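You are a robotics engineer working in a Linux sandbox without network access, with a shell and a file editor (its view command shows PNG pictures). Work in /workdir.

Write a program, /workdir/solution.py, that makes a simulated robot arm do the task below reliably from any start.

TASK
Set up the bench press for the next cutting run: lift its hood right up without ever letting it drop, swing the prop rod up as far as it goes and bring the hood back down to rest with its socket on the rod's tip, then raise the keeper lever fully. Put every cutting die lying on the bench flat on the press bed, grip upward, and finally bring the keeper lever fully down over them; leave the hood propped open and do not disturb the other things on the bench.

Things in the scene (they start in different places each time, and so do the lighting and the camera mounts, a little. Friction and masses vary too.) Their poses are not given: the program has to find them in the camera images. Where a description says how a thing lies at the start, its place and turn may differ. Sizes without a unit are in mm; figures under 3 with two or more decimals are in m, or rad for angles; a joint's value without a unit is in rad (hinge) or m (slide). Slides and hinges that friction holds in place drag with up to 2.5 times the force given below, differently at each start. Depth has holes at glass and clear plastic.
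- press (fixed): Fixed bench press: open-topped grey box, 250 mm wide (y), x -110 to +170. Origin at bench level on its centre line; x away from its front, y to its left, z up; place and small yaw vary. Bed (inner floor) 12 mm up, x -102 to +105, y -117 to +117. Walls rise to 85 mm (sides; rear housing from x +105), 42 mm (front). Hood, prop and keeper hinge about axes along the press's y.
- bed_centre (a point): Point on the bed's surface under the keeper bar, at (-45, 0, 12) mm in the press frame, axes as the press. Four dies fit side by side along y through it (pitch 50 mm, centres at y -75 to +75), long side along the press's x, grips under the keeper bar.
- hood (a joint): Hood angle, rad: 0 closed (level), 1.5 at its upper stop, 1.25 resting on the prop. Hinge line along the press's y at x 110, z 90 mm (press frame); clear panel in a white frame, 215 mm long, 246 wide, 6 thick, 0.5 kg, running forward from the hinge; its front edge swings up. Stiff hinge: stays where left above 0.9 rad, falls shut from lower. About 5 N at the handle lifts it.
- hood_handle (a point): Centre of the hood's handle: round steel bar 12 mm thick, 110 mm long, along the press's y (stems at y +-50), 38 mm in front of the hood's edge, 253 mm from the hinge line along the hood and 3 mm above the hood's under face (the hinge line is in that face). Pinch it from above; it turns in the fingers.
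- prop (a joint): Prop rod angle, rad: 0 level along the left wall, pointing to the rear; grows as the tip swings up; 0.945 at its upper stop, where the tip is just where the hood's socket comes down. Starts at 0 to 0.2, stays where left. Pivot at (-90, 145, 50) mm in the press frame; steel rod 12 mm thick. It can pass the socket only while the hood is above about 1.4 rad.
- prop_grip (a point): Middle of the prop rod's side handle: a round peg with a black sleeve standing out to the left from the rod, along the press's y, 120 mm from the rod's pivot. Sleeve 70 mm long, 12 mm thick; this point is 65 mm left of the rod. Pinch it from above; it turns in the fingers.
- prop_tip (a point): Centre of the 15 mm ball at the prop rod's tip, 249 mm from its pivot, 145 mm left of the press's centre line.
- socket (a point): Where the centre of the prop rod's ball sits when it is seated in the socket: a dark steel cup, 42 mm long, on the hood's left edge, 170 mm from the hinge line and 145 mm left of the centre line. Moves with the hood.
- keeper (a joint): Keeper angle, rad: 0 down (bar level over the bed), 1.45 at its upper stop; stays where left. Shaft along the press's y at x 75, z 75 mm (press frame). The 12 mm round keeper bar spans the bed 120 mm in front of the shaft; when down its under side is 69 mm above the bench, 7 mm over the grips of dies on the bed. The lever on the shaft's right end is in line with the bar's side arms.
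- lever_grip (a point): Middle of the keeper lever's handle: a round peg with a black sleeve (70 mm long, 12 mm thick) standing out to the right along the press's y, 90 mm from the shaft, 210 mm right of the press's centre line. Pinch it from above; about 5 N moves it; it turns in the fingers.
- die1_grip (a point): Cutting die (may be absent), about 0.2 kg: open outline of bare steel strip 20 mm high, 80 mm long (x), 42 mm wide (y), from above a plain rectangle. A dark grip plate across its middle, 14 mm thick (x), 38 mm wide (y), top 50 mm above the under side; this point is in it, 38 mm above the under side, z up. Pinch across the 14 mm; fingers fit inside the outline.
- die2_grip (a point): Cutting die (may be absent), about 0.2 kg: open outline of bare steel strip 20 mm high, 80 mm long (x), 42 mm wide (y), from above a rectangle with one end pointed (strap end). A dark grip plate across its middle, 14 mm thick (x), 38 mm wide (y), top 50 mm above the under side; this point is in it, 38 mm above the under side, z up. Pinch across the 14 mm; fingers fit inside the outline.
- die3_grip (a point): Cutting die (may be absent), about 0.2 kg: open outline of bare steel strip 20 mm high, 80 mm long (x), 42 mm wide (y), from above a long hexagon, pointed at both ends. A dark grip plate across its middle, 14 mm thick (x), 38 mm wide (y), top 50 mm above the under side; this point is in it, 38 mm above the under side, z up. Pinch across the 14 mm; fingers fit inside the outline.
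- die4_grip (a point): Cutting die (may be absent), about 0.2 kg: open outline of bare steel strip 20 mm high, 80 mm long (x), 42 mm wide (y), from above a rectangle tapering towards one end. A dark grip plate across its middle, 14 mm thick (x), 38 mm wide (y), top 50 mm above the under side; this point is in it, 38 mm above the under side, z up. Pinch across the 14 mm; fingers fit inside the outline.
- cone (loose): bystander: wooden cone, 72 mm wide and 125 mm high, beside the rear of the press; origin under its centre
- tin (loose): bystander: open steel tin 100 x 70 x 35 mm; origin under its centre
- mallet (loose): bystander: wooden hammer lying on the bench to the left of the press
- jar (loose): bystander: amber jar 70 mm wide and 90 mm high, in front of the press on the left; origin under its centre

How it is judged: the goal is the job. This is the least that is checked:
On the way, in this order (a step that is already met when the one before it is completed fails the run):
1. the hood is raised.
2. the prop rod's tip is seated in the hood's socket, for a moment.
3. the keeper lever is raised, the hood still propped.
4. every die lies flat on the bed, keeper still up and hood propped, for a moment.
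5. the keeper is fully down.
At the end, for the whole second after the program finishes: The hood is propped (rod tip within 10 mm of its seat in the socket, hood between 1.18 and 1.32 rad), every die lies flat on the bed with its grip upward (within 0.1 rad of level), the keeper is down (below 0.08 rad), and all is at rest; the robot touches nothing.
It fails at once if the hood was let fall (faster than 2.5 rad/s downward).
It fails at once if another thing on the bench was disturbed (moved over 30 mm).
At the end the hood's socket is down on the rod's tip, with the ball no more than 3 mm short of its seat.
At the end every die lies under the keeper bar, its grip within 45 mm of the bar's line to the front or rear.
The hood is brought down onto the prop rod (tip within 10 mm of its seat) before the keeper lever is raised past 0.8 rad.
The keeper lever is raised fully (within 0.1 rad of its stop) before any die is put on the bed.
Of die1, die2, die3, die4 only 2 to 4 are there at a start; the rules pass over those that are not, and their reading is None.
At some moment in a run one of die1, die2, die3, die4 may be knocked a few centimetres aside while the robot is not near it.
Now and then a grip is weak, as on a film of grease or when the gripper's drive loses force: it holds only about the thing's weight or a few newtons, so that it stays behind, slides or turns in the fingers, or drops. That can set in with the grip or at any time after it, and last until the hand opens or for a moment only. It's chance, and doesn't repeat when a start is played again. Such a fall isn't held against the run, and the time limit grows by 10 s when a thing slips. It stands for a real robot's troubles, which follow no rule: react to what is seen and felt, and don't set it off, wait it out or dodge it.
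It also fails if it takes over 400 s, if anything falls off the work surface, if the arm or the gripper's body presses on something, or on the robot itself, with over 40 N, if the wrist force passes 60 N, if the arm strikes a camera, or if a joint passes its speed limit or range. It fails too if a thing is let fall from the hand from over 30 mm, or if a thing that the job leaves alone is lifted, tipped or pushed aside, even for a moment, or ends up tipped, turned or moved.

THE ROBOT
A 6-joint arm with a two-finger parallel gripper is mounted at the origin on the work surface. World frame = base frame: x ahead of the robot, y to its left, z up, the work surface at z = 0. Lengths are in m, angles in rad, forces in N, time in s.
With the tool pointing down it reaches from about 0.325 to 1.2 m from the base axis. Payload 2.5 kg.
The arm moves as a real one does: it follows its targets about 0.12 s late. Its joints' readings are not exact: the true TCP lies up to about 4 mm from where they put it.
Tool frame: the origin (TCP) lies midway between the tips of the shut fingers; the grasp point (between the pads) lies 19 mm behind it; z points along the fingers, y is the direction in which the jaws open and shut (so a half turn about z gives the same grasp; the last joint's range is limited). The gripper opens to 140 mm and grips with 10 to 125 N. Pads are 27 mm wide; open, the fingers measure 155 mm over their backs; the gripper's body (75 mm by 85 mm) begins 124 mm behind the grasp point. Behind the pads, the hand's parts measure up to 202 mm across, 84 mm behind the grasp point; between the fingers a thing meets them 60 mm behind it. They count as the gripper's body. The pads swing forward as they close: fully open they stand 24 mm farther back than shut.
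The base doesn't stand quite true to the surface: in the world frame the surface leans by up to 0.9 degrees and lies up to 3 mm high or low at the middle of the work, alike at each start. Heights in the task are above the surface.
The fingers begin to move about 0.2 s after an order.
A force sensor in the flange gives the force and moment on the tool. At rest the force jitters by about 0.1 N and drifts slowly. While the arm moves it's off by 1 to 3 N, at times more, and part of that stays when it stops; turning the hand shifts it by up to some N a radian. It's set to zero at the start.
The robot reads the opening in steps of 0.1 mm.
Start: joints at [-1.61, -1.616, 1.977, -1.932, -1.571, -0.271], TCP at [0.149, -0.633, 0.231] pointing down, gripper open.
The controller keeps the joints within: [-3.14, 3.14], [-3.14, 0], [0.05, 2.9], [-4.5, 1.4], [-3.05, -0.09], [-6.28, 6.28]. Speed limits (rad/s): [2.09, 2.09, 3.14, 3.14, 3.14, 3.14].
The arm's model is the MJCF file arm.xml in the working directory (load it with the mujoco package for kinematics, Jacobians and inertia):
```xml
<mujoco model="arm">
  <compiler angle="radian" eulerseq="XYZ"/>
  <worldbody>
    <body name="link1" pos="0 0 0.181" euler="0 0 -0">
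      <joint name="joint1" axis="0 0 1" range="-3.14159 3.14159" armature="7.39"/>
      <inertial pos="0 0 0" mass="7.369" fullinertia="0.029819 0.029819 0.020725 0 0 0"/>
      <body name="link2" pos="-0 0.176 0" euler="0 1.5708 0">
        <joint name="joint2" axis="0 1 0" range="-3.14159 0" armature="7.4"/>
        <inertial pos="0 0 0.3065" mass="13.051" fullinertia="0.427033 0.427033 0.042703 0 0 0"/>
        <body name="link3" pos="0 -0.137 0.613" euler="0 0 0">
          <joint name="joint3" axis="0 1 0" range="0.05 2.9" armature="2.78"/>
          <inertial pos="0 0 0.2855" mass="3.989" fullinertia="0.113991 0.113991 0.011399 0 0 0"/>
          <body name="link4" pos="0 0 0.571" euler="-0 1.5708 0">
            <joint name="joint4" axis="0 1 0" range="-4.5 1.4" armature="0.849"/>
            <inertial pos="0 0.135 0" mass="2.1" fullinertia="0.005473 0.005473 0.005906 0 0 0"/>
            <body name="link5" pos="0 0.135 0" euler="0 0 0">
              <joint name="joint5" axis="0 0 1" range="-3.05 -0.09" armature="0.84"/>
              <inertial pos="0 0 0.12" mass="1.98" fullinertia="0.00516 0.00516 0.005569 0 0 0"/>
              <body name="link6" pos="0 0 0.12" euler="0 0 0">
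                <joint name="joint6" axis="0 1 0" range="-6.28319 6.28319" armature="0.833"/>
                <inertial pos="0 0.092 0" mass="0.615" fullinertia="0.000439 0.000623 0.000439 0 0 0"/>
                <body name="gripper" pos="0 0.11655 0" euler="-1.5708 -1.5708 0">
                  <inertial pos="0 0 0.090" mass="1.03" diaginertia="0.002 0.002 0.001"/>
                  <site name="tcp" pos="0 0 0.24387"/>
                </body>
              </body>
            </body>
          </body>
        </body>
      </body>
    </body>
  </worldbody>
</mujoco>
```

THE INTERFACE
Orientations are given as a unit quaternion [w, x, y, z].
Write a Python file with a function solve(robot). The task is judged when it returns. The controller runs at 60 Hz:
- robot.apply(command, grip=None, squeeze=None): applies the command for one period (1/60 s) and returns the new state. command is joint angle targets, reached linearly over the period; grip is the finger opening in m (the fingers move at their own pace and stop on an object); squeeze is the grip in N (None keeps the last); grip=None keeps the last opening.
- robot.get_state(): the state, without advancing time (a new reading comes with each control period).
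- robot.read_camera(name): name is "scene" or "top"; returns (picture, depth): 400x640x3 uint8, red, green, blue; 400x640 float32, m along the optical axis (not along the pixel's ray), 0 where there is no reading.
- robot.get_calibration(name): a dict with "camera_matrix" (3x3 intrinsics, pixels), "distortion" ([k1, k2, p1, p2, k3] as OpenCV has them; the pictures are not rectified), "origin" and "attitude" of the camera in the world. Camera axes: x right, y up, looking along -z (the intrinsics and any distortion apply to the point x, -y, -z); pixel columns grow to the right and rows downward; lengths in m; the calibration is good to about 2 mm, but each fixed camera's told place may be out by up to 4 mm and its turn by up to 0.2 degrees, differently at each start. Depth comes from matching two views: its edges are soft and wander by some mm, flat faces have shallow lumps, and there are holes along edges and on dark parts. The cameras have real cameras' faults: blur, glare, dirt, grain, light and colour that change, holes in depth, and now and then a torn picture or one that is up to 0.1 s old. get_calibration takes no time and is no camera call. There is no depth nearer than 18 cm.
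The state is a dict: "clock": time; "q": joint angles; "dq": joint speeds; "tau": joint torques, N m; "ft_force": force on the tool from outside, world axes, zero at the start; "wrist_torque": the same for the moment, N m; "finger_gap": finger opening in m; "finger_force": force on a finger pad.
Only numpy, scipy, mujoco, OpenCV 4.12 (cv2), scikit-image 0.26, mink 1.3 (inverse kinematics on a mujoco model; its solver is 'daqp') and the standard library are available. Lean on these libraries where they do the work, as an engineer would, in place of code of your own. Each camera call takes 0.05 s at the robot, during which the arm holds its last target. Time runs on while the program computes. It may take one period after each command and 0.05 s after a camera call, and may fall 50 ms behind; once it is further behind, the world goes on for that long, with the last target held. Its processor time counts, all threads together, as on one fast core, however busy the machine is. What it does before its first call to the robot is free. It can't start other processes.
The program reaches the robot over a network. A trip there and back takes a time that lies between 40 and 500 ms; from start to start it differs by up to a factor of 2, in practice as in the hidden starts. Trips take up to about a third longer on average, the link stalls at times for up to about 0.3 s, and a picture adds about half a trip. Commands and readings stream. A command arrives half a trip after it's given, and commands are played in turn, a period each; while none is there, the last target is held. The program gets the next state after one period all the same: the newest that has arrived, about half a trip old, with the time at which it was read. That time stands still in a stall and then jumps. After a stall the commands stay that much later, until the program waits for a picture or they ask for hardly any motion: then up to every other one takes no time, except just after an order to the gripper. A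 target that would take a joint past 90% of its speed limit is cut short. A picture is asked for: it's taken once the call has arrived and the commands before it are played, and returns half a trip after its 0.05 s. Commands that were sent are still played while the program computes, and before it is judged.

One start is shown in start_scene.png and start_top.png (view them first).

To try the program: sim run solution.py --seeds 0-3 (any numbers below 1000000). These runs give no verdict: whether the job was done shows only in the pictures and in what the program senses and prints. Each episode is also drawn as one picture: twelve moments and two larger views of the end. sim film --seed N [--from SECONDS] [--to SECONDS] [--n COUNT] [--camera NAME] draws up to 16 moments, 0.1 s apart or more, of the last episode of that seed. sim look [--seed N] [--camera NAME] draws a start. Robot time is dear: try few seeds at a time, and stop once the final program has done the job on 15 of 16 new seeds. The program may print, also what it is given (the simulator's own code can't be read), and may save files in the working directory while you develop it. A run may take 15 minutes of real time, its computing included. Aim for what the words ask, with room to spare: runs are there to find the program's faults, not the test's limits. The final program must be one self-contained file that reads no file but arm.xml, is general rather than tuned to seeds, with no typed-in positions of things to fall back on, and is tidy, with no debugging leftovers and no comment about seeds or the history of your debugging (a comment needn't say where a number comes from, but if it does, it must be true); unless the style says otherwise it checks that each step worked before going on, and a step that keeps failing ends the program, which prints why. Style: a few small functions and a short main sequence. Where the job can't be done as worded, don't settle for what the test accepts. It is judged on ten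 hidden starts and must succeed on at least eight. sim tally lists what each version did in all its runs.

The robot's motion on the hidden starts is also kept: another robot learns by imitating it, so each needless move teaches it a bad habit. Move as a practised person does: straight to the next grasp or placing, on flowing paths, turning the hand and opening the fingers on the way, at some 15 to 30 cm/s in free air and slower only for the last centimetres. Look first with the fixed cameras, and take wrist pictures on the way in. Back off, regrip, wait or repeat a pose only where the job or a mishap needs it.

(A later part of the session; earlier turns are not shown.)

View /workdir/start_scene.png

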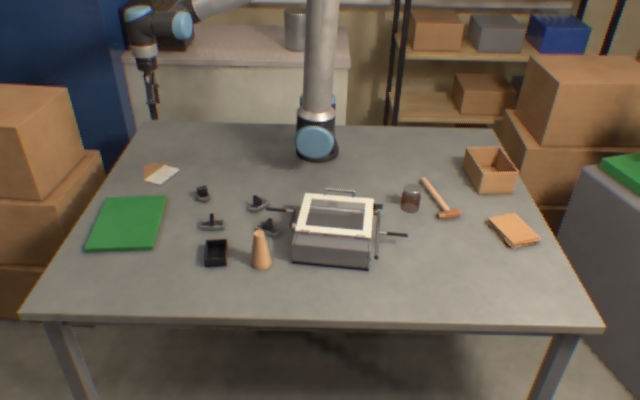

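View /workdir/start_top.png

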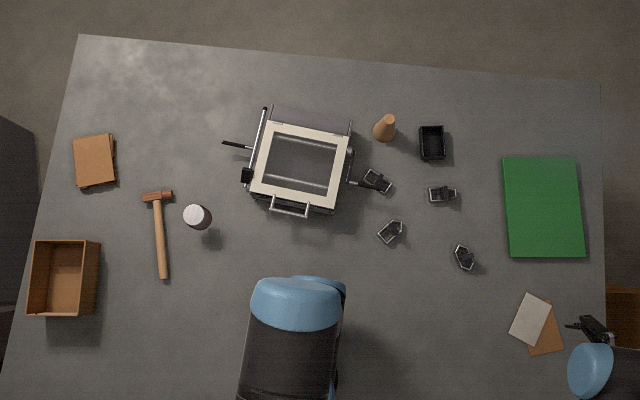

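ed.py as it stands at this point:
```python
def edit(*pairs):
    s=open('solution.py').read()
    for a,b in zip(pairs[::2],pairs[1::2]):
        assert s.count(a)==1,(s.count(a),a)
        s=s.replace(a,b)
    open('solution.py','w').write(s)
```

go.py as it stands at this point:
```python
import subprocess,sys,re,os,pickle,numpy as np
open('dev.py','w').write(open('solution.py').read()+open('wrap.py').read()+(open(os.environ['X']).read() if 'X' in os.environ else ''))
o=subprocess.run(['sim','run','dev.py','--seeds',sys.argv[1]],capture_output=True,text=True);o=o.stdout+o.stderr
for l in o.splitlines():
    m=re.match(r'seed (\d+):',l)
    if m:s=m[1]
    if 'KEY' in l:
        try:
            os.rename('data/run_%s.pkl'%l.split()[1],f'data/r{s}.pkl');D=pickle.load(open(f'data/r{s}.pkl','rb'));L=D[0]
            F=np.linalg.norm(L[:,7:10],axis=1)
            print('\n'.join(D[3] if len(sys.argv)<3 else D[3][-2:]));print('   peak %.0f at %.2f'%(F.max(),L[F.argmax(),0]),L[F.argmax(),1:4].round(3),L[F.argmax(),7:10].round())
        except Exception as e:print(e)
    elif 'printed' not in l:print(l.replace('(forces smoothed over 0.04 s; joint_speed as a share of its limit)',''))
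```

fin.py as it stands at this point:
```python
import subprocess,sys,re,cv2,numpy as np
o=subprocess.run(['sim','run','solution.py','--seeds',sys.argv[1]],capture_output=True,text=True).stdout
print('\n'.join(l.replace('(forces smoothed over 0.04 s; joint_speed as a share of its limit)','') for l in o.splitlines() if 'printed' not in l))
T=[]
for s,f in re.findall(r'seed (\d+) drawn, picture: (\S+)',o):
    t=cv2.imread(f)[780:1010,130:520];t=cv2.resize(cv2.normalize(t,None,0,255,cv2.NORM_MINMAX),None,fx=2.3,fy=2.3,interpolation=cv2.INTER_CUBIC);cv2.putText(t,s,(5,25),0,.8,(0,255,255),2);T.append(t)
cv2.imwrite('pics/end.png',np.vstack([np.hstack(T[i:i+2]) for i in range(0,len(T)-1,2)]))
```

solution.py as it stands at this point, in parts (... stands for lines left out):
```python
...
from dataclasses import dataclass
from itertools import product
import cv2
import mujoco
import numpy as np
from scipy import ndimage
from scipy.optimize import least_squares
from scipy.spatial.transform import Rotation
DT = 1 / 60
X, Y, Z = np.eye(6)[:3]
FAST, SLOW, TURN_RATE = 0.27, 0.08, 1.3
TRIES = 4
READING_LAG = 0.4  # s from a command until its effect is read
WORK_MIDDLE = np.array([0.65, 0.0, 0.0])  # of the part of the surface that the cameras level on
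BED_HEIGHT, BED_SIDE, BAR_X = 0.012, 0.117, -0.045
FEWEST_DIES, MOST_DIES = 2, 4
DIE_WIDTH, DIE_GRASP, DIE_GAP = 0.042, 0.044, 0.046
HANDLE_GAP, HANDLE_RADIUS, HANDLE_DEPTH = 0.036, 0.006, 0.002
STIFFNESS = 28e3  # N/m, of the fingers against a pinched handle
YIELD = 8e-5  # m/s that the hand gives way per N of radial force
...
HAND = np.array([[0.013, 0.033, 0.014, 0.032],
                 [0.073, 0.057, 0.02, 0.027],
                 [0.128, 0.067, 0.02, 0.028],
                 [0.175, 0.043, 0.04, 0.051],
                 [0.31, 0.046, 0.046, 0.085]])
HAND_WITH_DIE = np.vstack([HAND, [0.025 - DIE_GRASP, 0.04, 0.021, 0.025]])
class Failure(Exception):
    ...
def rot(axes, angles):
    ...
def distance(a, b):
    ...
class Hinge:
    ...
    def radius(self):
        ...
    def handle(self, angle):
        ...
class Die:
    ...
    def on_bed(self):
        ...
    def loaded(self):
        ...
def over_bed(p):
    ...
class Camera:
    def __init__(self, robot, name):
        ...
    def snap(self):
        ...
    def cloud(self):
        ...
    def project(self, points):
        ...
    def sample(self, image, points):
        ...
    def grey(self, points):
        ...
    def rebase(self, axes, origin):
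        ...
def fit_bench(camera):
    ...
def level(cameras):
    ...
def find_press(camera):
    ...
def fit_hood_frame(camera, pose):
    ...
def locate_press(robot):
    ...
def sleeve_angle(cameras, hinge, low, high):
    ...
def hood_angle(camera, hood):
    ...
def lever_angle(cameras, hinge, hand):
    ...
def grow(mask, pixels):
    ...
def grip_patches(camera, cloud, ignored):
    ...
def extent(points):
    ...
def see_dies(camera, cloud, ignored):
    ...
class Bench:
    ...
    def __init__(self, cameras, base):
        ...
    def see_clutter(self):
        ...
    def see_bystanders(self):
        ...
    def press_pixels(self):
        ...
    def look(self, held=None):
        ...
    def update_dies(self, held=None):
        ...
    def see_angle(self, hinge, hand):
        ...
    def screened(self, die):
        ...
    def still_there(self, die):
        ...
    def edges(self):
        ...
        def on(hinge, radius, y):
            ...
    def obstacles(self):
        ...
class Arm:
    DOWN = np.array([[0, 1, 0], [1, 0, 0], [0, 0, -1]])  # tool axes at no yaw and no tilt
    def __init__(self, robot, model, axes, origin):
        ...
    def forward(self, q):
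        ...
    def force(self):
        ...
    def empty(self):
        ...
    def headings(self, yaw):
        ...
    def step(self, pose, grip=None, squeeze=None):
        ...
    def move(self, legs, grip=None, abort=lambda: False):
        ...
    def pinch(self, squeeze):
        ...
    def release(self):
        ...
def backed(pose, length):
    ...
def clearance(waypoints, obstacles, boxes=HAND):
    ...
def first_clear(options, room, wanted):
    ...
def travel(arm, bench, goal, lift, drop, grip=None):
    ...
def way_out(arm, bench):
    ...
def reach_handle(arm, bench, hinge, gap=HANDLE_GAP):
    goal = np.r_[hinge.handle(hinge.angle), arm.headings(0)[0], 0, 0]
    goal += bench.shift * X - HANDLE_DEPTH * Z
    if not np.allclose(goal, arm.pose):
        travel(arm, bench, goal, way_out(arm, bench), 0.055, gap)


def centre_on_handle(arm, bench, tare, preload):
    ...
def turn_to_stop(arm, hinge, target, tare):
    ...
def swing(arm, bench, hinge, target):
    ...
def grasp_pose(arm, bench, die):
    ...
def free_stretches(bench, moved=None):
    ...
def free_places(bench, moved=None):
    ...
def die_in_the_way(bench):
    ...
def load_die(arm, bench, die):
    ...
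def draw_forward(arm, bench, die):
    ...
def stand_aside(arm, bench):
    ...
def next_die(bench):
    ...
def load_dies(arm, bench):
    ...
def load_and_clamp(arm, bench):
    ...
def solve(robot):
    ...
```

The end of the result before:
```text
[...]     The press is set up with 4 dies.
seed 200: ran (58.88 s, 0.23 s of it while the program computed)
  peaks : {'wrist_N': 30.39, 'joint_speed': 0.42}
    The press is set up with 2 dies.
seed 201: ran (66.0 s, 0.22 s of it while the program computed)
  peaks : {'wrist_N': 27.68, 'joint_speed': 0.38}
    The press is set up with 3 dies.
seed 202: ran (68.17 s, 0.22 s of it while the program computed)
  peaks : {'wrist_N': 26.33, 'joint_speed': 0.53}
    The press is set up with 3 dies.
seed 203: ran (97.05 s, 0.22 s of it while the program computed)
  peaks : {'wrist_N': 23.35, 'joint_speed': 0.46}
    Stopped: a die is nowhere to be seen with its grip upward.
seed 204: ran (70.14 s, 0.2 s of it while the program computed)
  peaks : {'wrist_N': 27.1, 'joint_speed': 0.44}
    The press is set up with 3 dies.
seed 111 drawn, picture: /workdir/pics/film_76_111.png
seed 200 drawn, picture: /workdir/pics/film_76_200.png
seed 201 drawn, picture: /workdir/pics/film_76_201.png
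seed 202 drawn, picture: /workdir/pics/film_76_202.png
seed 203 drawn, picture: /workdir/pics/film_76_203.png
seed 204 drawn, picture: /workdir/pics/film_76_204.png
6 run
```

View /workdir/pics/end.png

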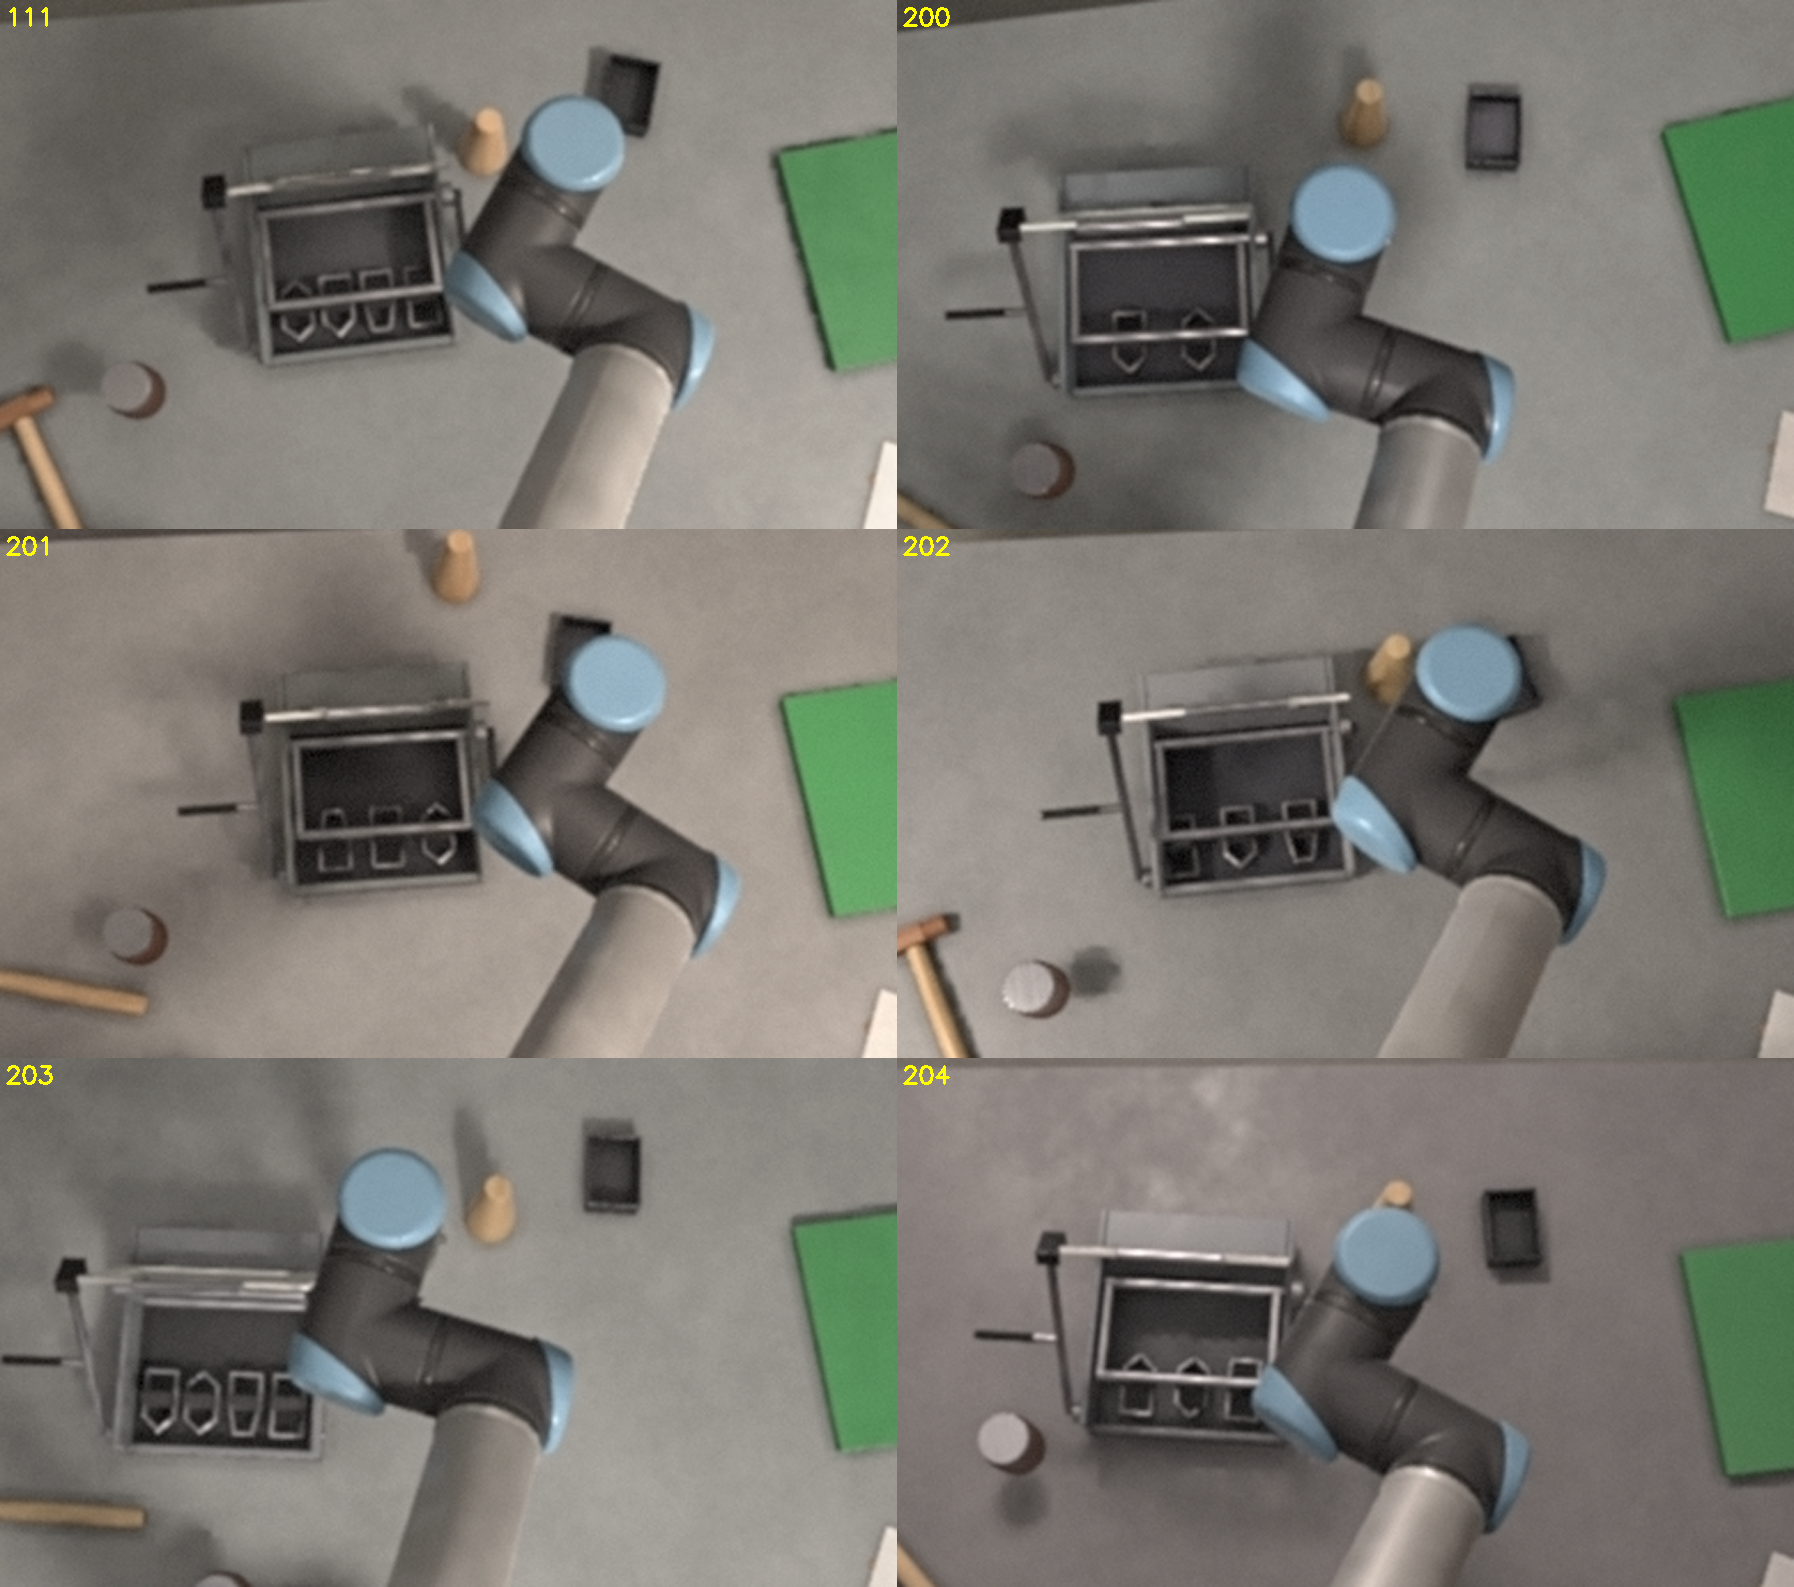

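```bash
cd /workdir; python - <<'E'
from ed import edit
edit("""    goal = np.r_[hinge.handle(hinge.angle), arm.headings(0)[0], 0, 0]
""",'''    """Put the open fingers round a handle; at the raised keeper, lean out of the view of the bed."""
    yaw, lean = arm.headings(0)[0], 0.12 if hinge is bench.keeper and hinge.angle > 1 else 0
    goal = np.r_[hinge.handle(hinge.angle), yaw, lean * np.cos(yaw), 0]
''')
E
python go.py 203 | tail -8 | cut -c1-170; python fin.py 300-305
```

View /workdir/pics/end.png

```text
 84.11 look 20 (-45 81 12 -6 hid) (-43 28 12 3 hid) (-45 -26 12 -7 hid) (-47 -84 12 3 hid)
 85.27 look 21 (-45 81 12 -6 hid) (-43 28 12 3 hid) (-45 -26 12 -7 hid) (-47 -84 12 3 hid)
 85.27 END [1.239, 0.944, nan]
   peak 22 at 84.11 [-0.013 -0.21   0.068] [-10.  -0.  19.]
    A die did not reach the bed; trying again.
    The press is set up with 4 dies.
seed 203 drawn, picture: /workdir/pics/film_77_203.png
1 run
seed 300: ran (97.7 s, 0.17 s of it while the program computed)
  peaks : {'wrist_N': 34.79, 'joint_speed': 0.42}
    A die did not reach the bed; trying again.
    A die did not reach the bed; trying again.
    The press is set up with 4 dies.
seed 301: ran (74.25 s, 0.18 s of it while the program computed)
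  peaks : {'wrist_N': 30.55, 'joint_speed': 0.41}
    The press is set up with 4 dies.
seed 302: ran (69.53 s, 0.21 s of it while the program computed)
  peaks : {'wrist_N': 32.41, 'joint_speed': 0.56}
    The press is set up with 3 dies.
seed 303: ran (61.81 s, 0.27 s of it while the program computed)
  peaks : {'wrist_N': 22.57, 'joint_speed': 0.37}
    A die is not seen where it was.
    A die did not reach the bed; trying again.
    The press is set up with 2 dies.
seed 304: ran (69.09 s, 0.17 s of it while the program computed)
  peaks : {'wrist_N': 28.94, 'joint_speed': 0.37}
    The press is set up with 3 dies.
seed 305: ran (79.67 s, 0.3 s of it while the program computed)
  peaks : {'wrist_N': 31.1, 'joint_speed': 0.48}
    The press is set up with 4 dies.
seed 300 drawn, picture: /workdir/pics/film_83_300.png
seed 301 drawn, picture: /workdir/pics/film_83_301.png
seed 302 drawn, picture: /workdir/pics/film_83_302.png
seed 303 drawn, picture: /workdir/pics/film_83_303.png
seed 304 drawn, picture: /workdir/pics/film_83_304.png
seed 305 drawn, picture: /workdir/pics/film_83_305.png
6 run
```

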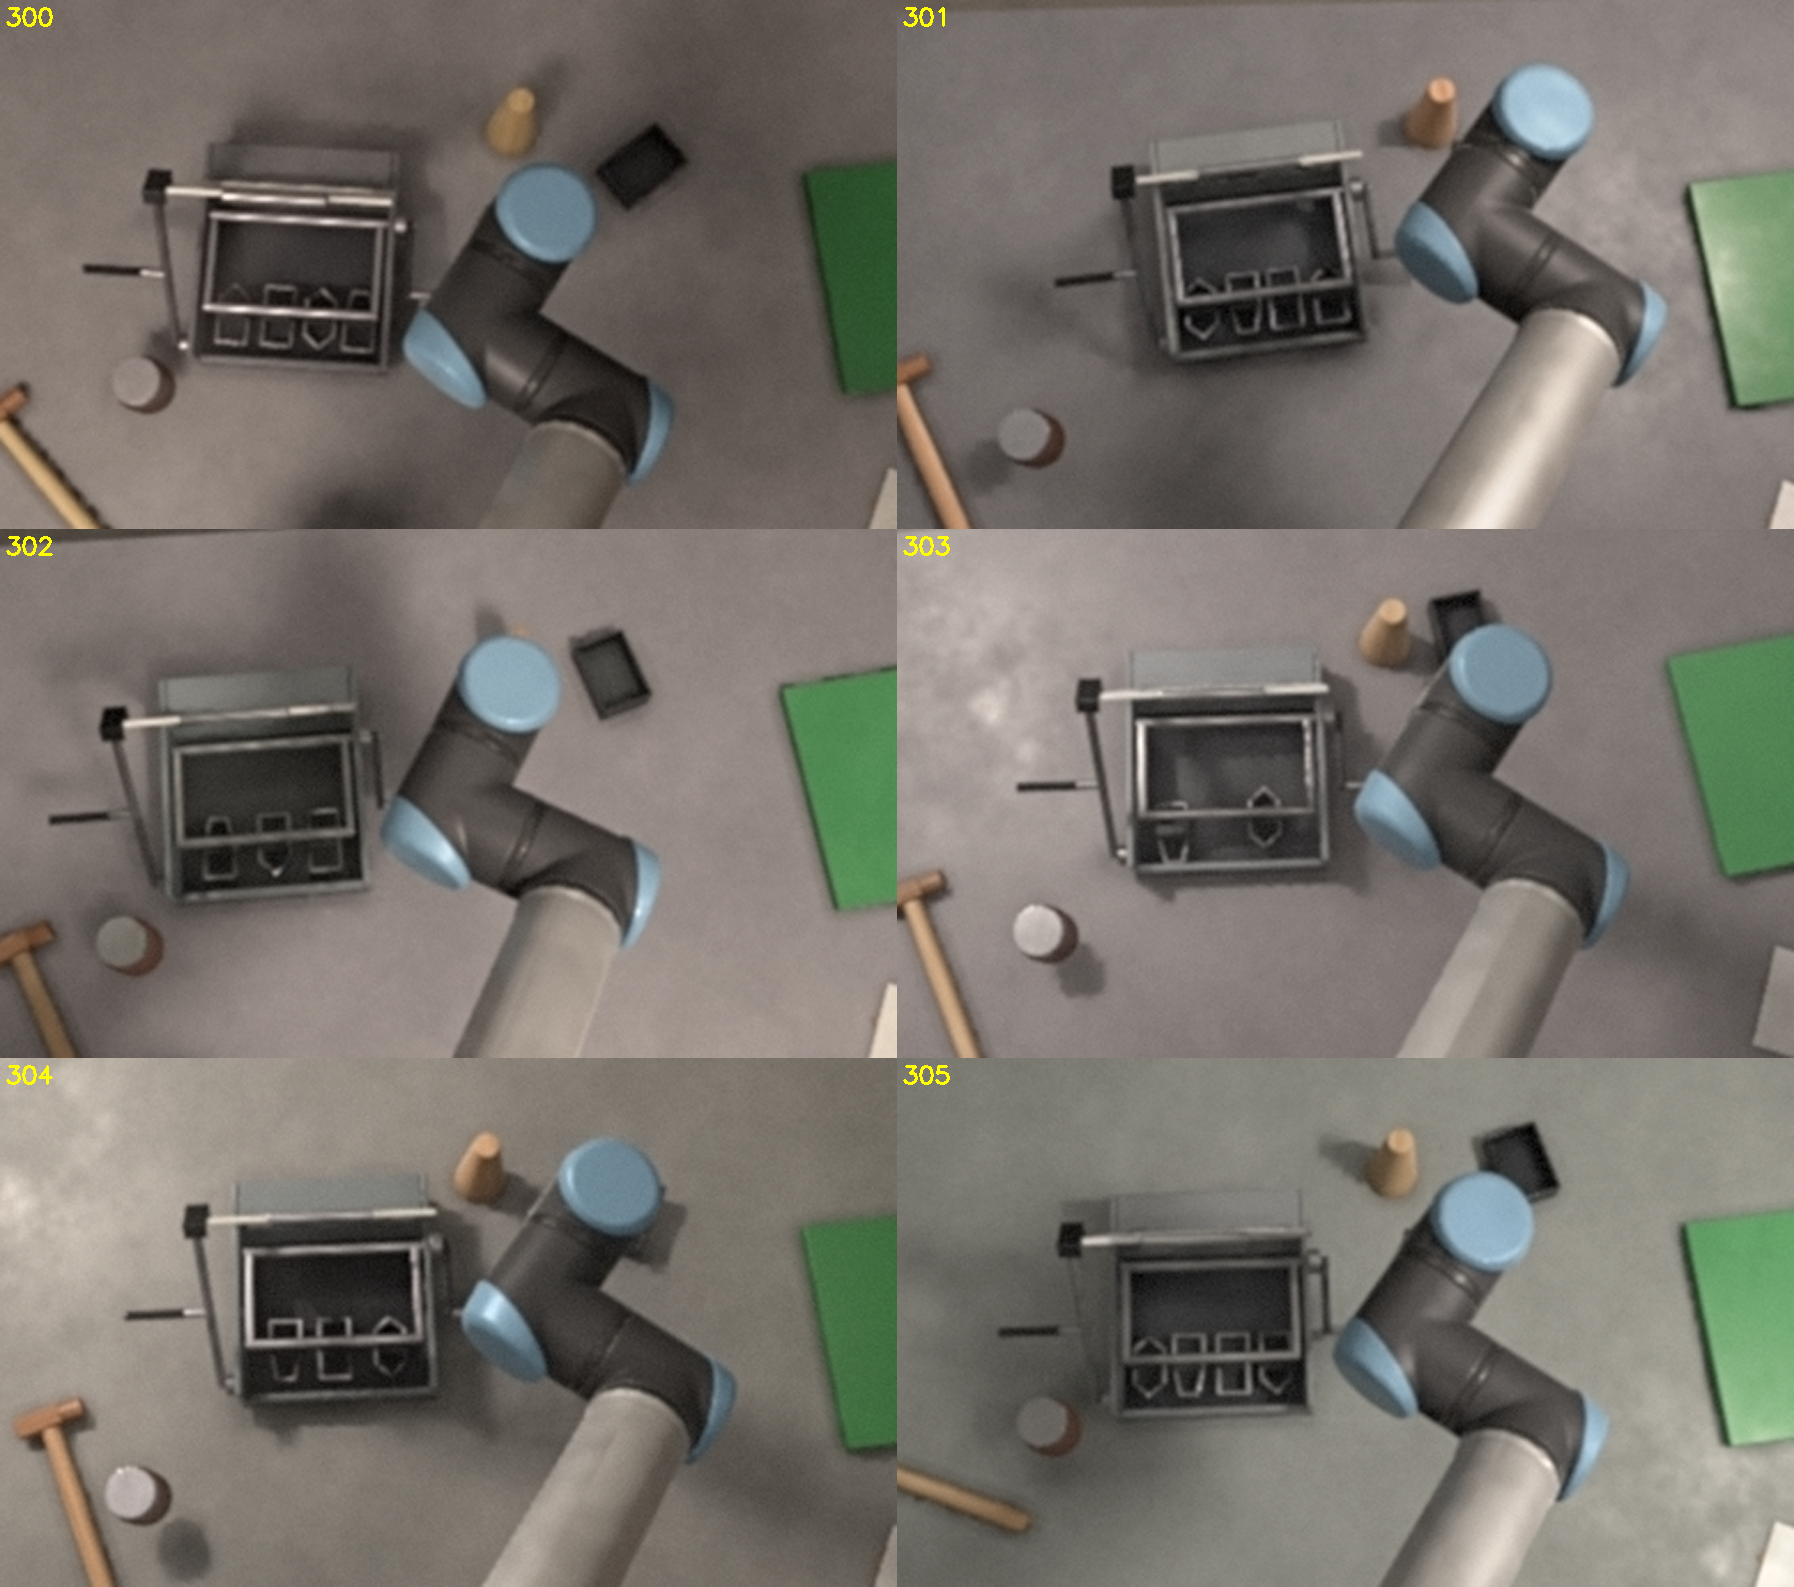

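```bash
cd /workdir; python fin.py 306-311; cp pics/end.png pics/end1.png; python fin.py 312-315; python - <<'E'
import cv2,glob,numpy as np
T=[cv2.resize(cv2.imread(glob.glob(f'pics/film_*_{s}.png')[0])[810:1010,690:1070],None,fx=1.3,fy=1.3) for s in range(300,316)]
cv2.imwrite('pics/b.png',np.vstack([np.hstack(T[i:i+4]) for i in range(0,16,4)]))
E
sim tally | tail -8; wc -l solution.py; grep -nE "seed|pickle|open\(" solution.py
```

View /workdir/pics/end1.png

View /workdir/pics/end.png

View /workdir/pics/b.png

```text
seed 306: ran (72.13 s, 0.26 s of it while the program computed)
  peaks : {'wrist_N': 30.39, 'joint_speed': 0.36}
    The press is set up with 3 dies.
seed 307: ran (80.88 s, 0.22 s of it while the program computed)
  peaks : {'wrist_N': 28.83, 'joint_speed': 0.56}
    A die is not seen where it was.
    A die did not reach the bed; trying again.
    A die did not reach the bed; trying again.
    The press is set up with 3 dies.
seed 308: ran (75.18 s, 0.23 s of it while the program computed)
  peaks : {'wrist_N': 23.2, 'joint_speed': 0.34}
    A die is not seen where it was.
    A die did not reach the bed; trying again.
    The press is set up with 3 dies.
seed 309: ran (69.2 s, 0.26 s of it while the program computed)
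  peaks : {'wrist_N': 26.1, 'joint_speed': 0.43}
    A die is not seen where it was.
    A die did not reach the bed; trying again.
    The press is set up with 3 dies.
seed 310: ran (73.65 s, 0.25 s of it while the program computed)
  peaks : {'wrist_N': 54.63, 'joint_speed': 0.45}
    The press is set up with 3 dies.
seed 311: ran (58.83 s, 0.26 s of it while the program computed)
  peaks : {'wrist_N': 27.09, 'joint_speed': 0.44}
    The press is set up with 2 dies.
seed 306 drawn, picture: /workdir/pics/film_89_306.png
seed 307 drawn, picture: /workdir/pics/film_89_307.png
seed 308 drawn, picture: /workdir/pics/film_89_308.png
seed 309 drawn, picture: /workdir/pics/film_89_309.png
seed 310 drawn, picture: /workdir/pics/film_89_310.png
seed 311 drawn, picture: /workdir/pics/film_89_311.png
6 run
seed 312: ran (77.21 s, 0.14 s of it while the program computed)
  peaks : {'wrist_N': 29.0, 'joint_speed': 0.36}
    A die is not seen where it was.
    A die did not reach the bed; trying again.
    The press is set up with 3 dies.
seed 313: ran (86.18 s, 0.17 s of it while the program computed)
  peaks : {'wrist_N': 30.4, 'joint_speed': 0.34}
    A die did not reach the bed; trying again.
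    A die did not reach the bed; trying again.
    A die lies behind the keeper bar; drawing it forward.
    The press is set up with 3 dies.
seed 314: ran (77.2 s, 0.26 s of it while the program computed)
  peaks : {'wrist_N': 40.9, 'joint_speed': 0.48}
    A die did not reach the bed; trying again.
    A die lies behind the keeper bar; drawing it forward.
    The press is set up with 2 dies.
seed 315: ran (75.42 s, 0.22 s of it while the program computed)
  peaks : {'wrist_N': 24.19, 'joint_speed': 0.34}
    A die lies behind the keeper bar; drawing it forward.
    The press is set up with 3 dies.
seed 312 drawn, picture: /workdir/pics/film_93_312.png
seed 313 drawn, picture: /workdir/pics/film_93_313.png
seed 314 drawn, picture: /workdir/pics/film_93_314.png
seed 315 drawn, picture: /workdir/pics/film_93_315.png
4 run
version 11, dev.py: 2 runs, on seeds 4,20; peak wrist force 28 N, highest fall 71 mm, largest shift of a thing to be left alone 0 mm
version 12, dev.py: 2 runs, on seeds 10-11; peak wrist force 43 N, highest fall 9 mm, largest shift of a thing to be left alone 5 mm
version 13, dev.py: 2 runs, on seeds 10-11; peak wrist force 39 N, highest fall 0 mm, largest shift of a thing to be left alone 7 mm
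version 14, solution.py: 16 runs, on seeds 100-115; peak wrist force 36 N, highest fall 0 mm, largest shift of a thing to be left alone 0 mm
version 15, dev.py: 1 runs, on seeds 111; peak wrist force 36 N, highest fall 0 mm, largest shift of a thing to be left alone 0 mm
version 16, solution.py: 6 runs, on seeds 111,200-204; peak wrist force 36 N, highest fall 0 mm, largest shift of a thing to be left alone 0 mm
version 17, dev.py: 1 runs, on seeds 203; peak wrist force 30 N, highest fall 0 mm, largest shift of a thing to be left alone 0 mm
version 18, solution.py as it stands: 16 runs, on seeds 300-315; peak wrist force 55 N, highest fall 0 mm, largest shift of a thing to be left alone 0 mm
762 solution.py
```

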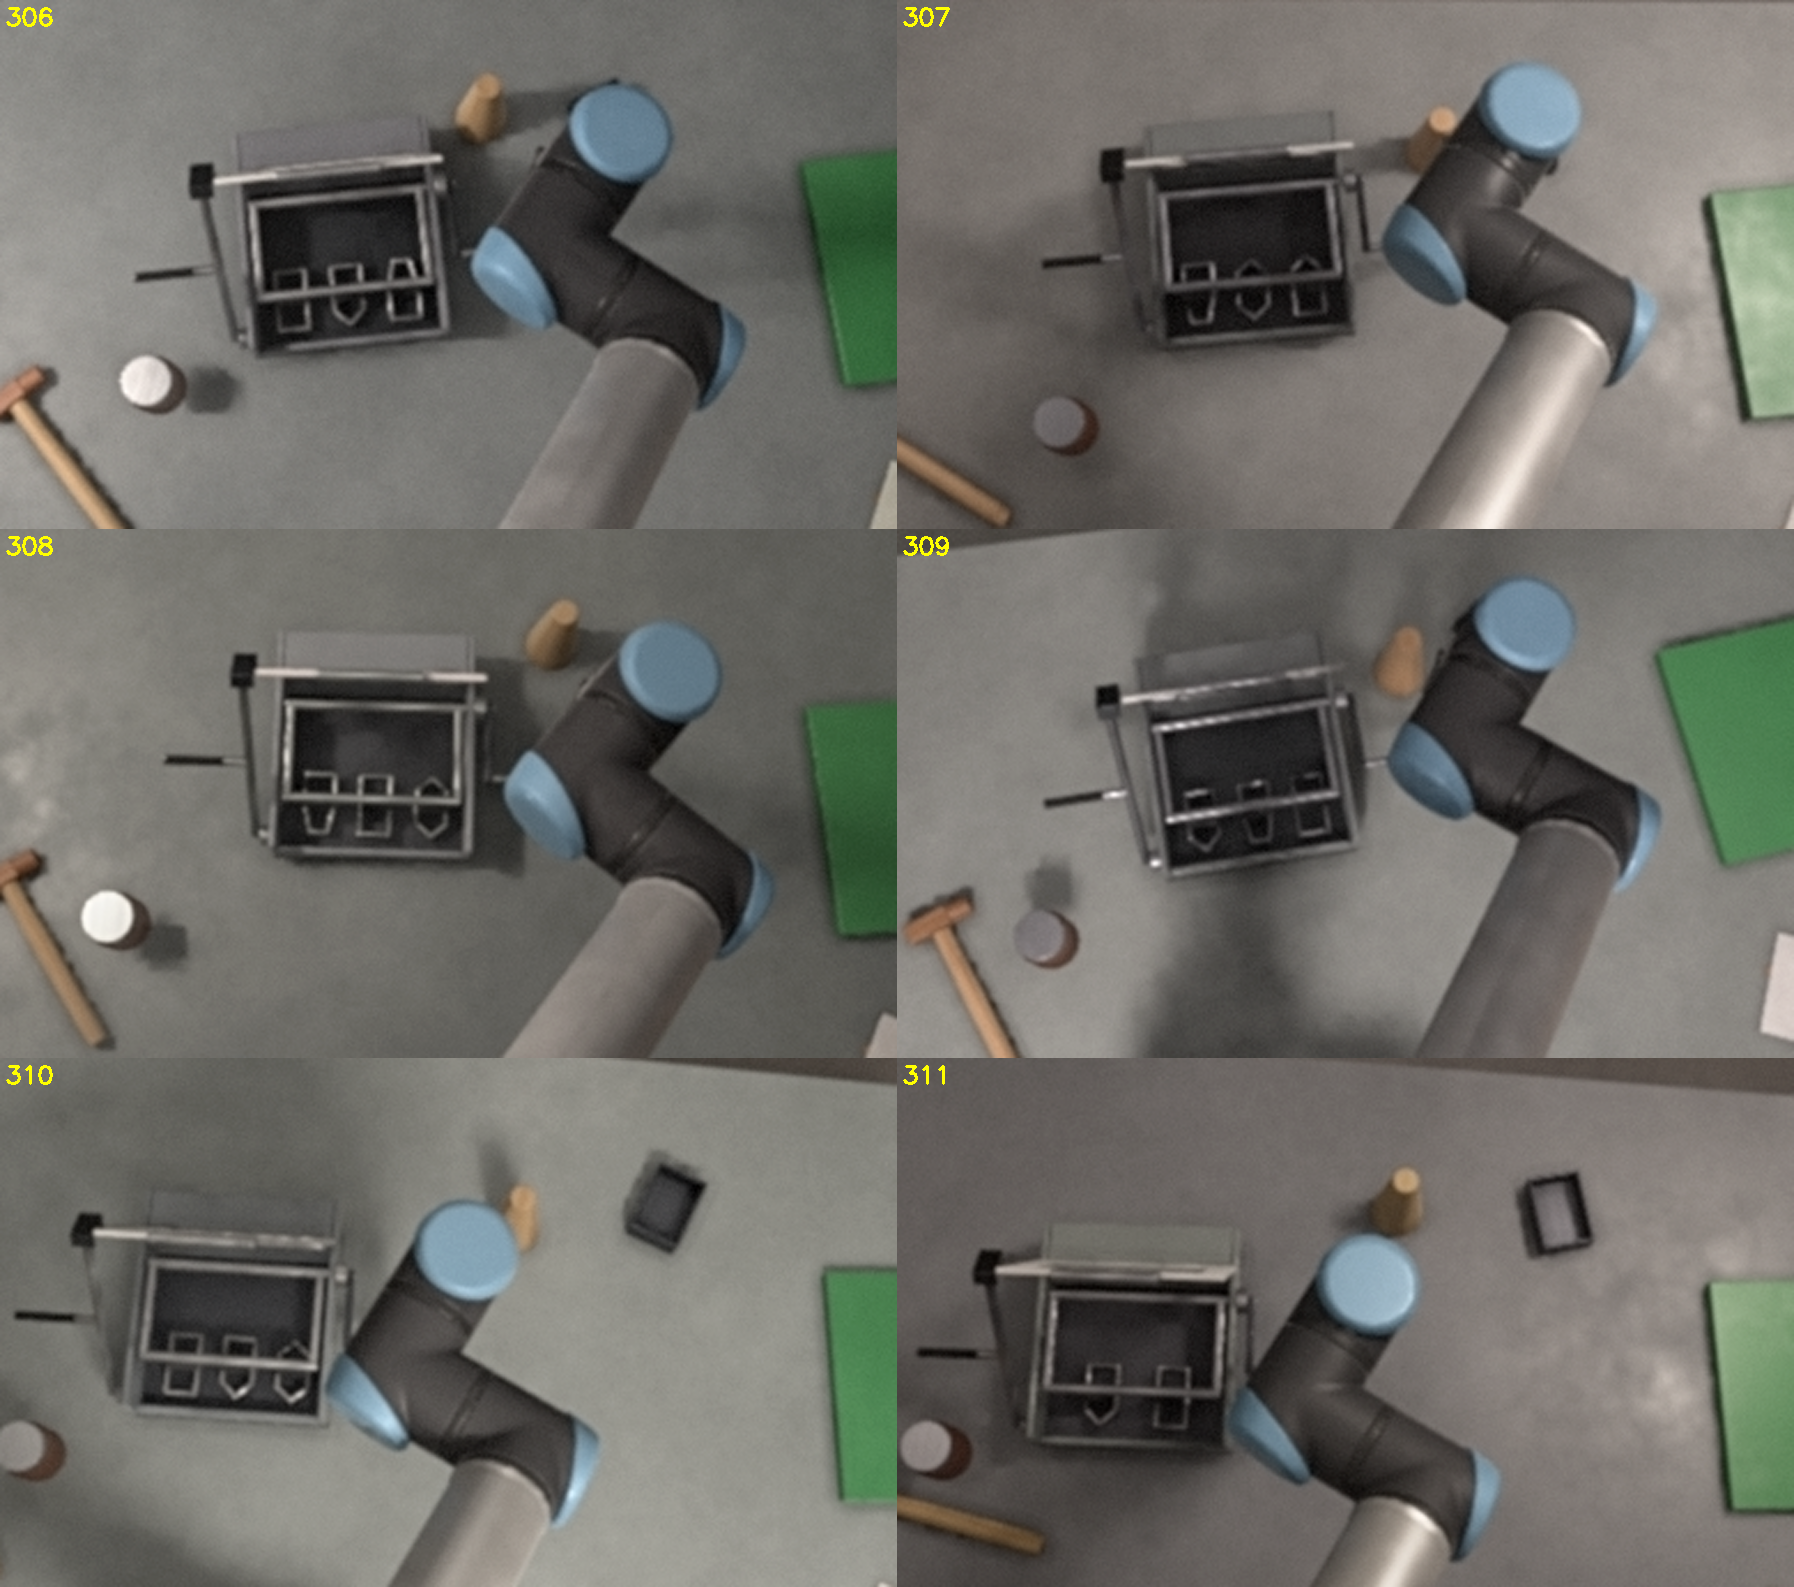

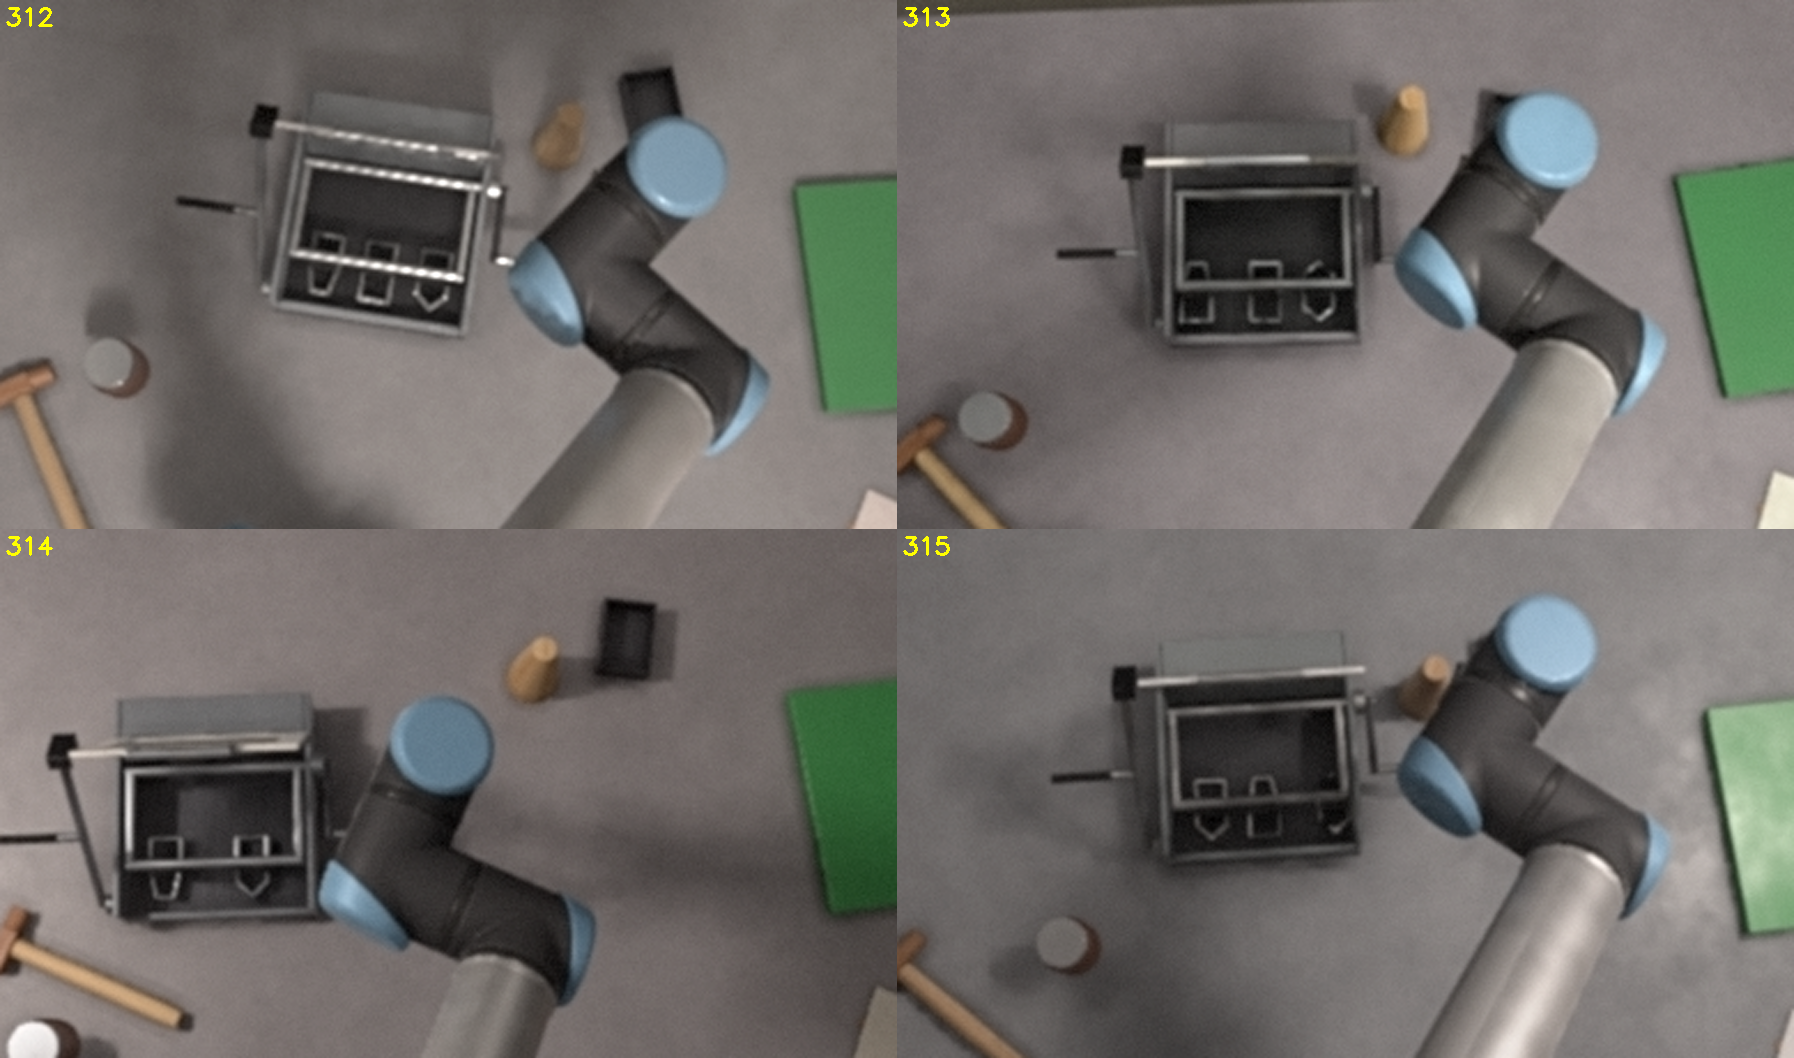

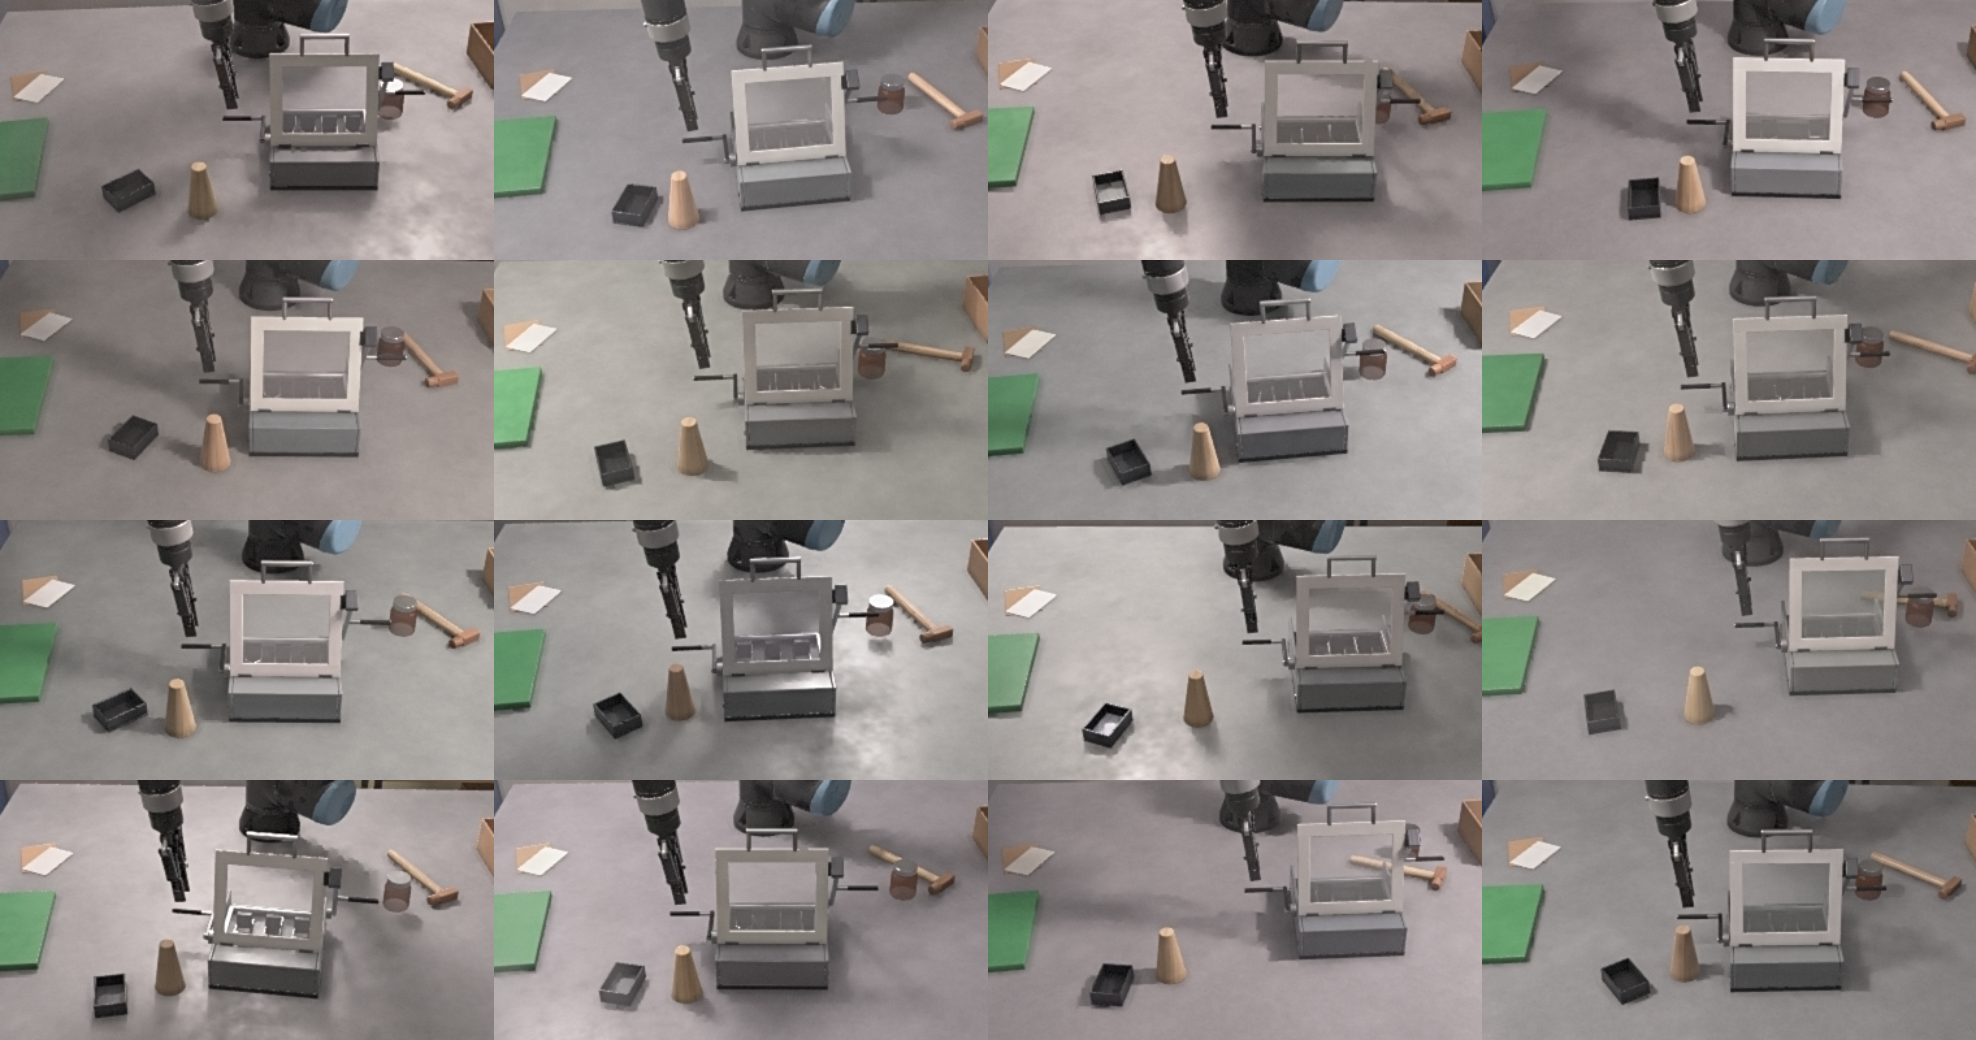

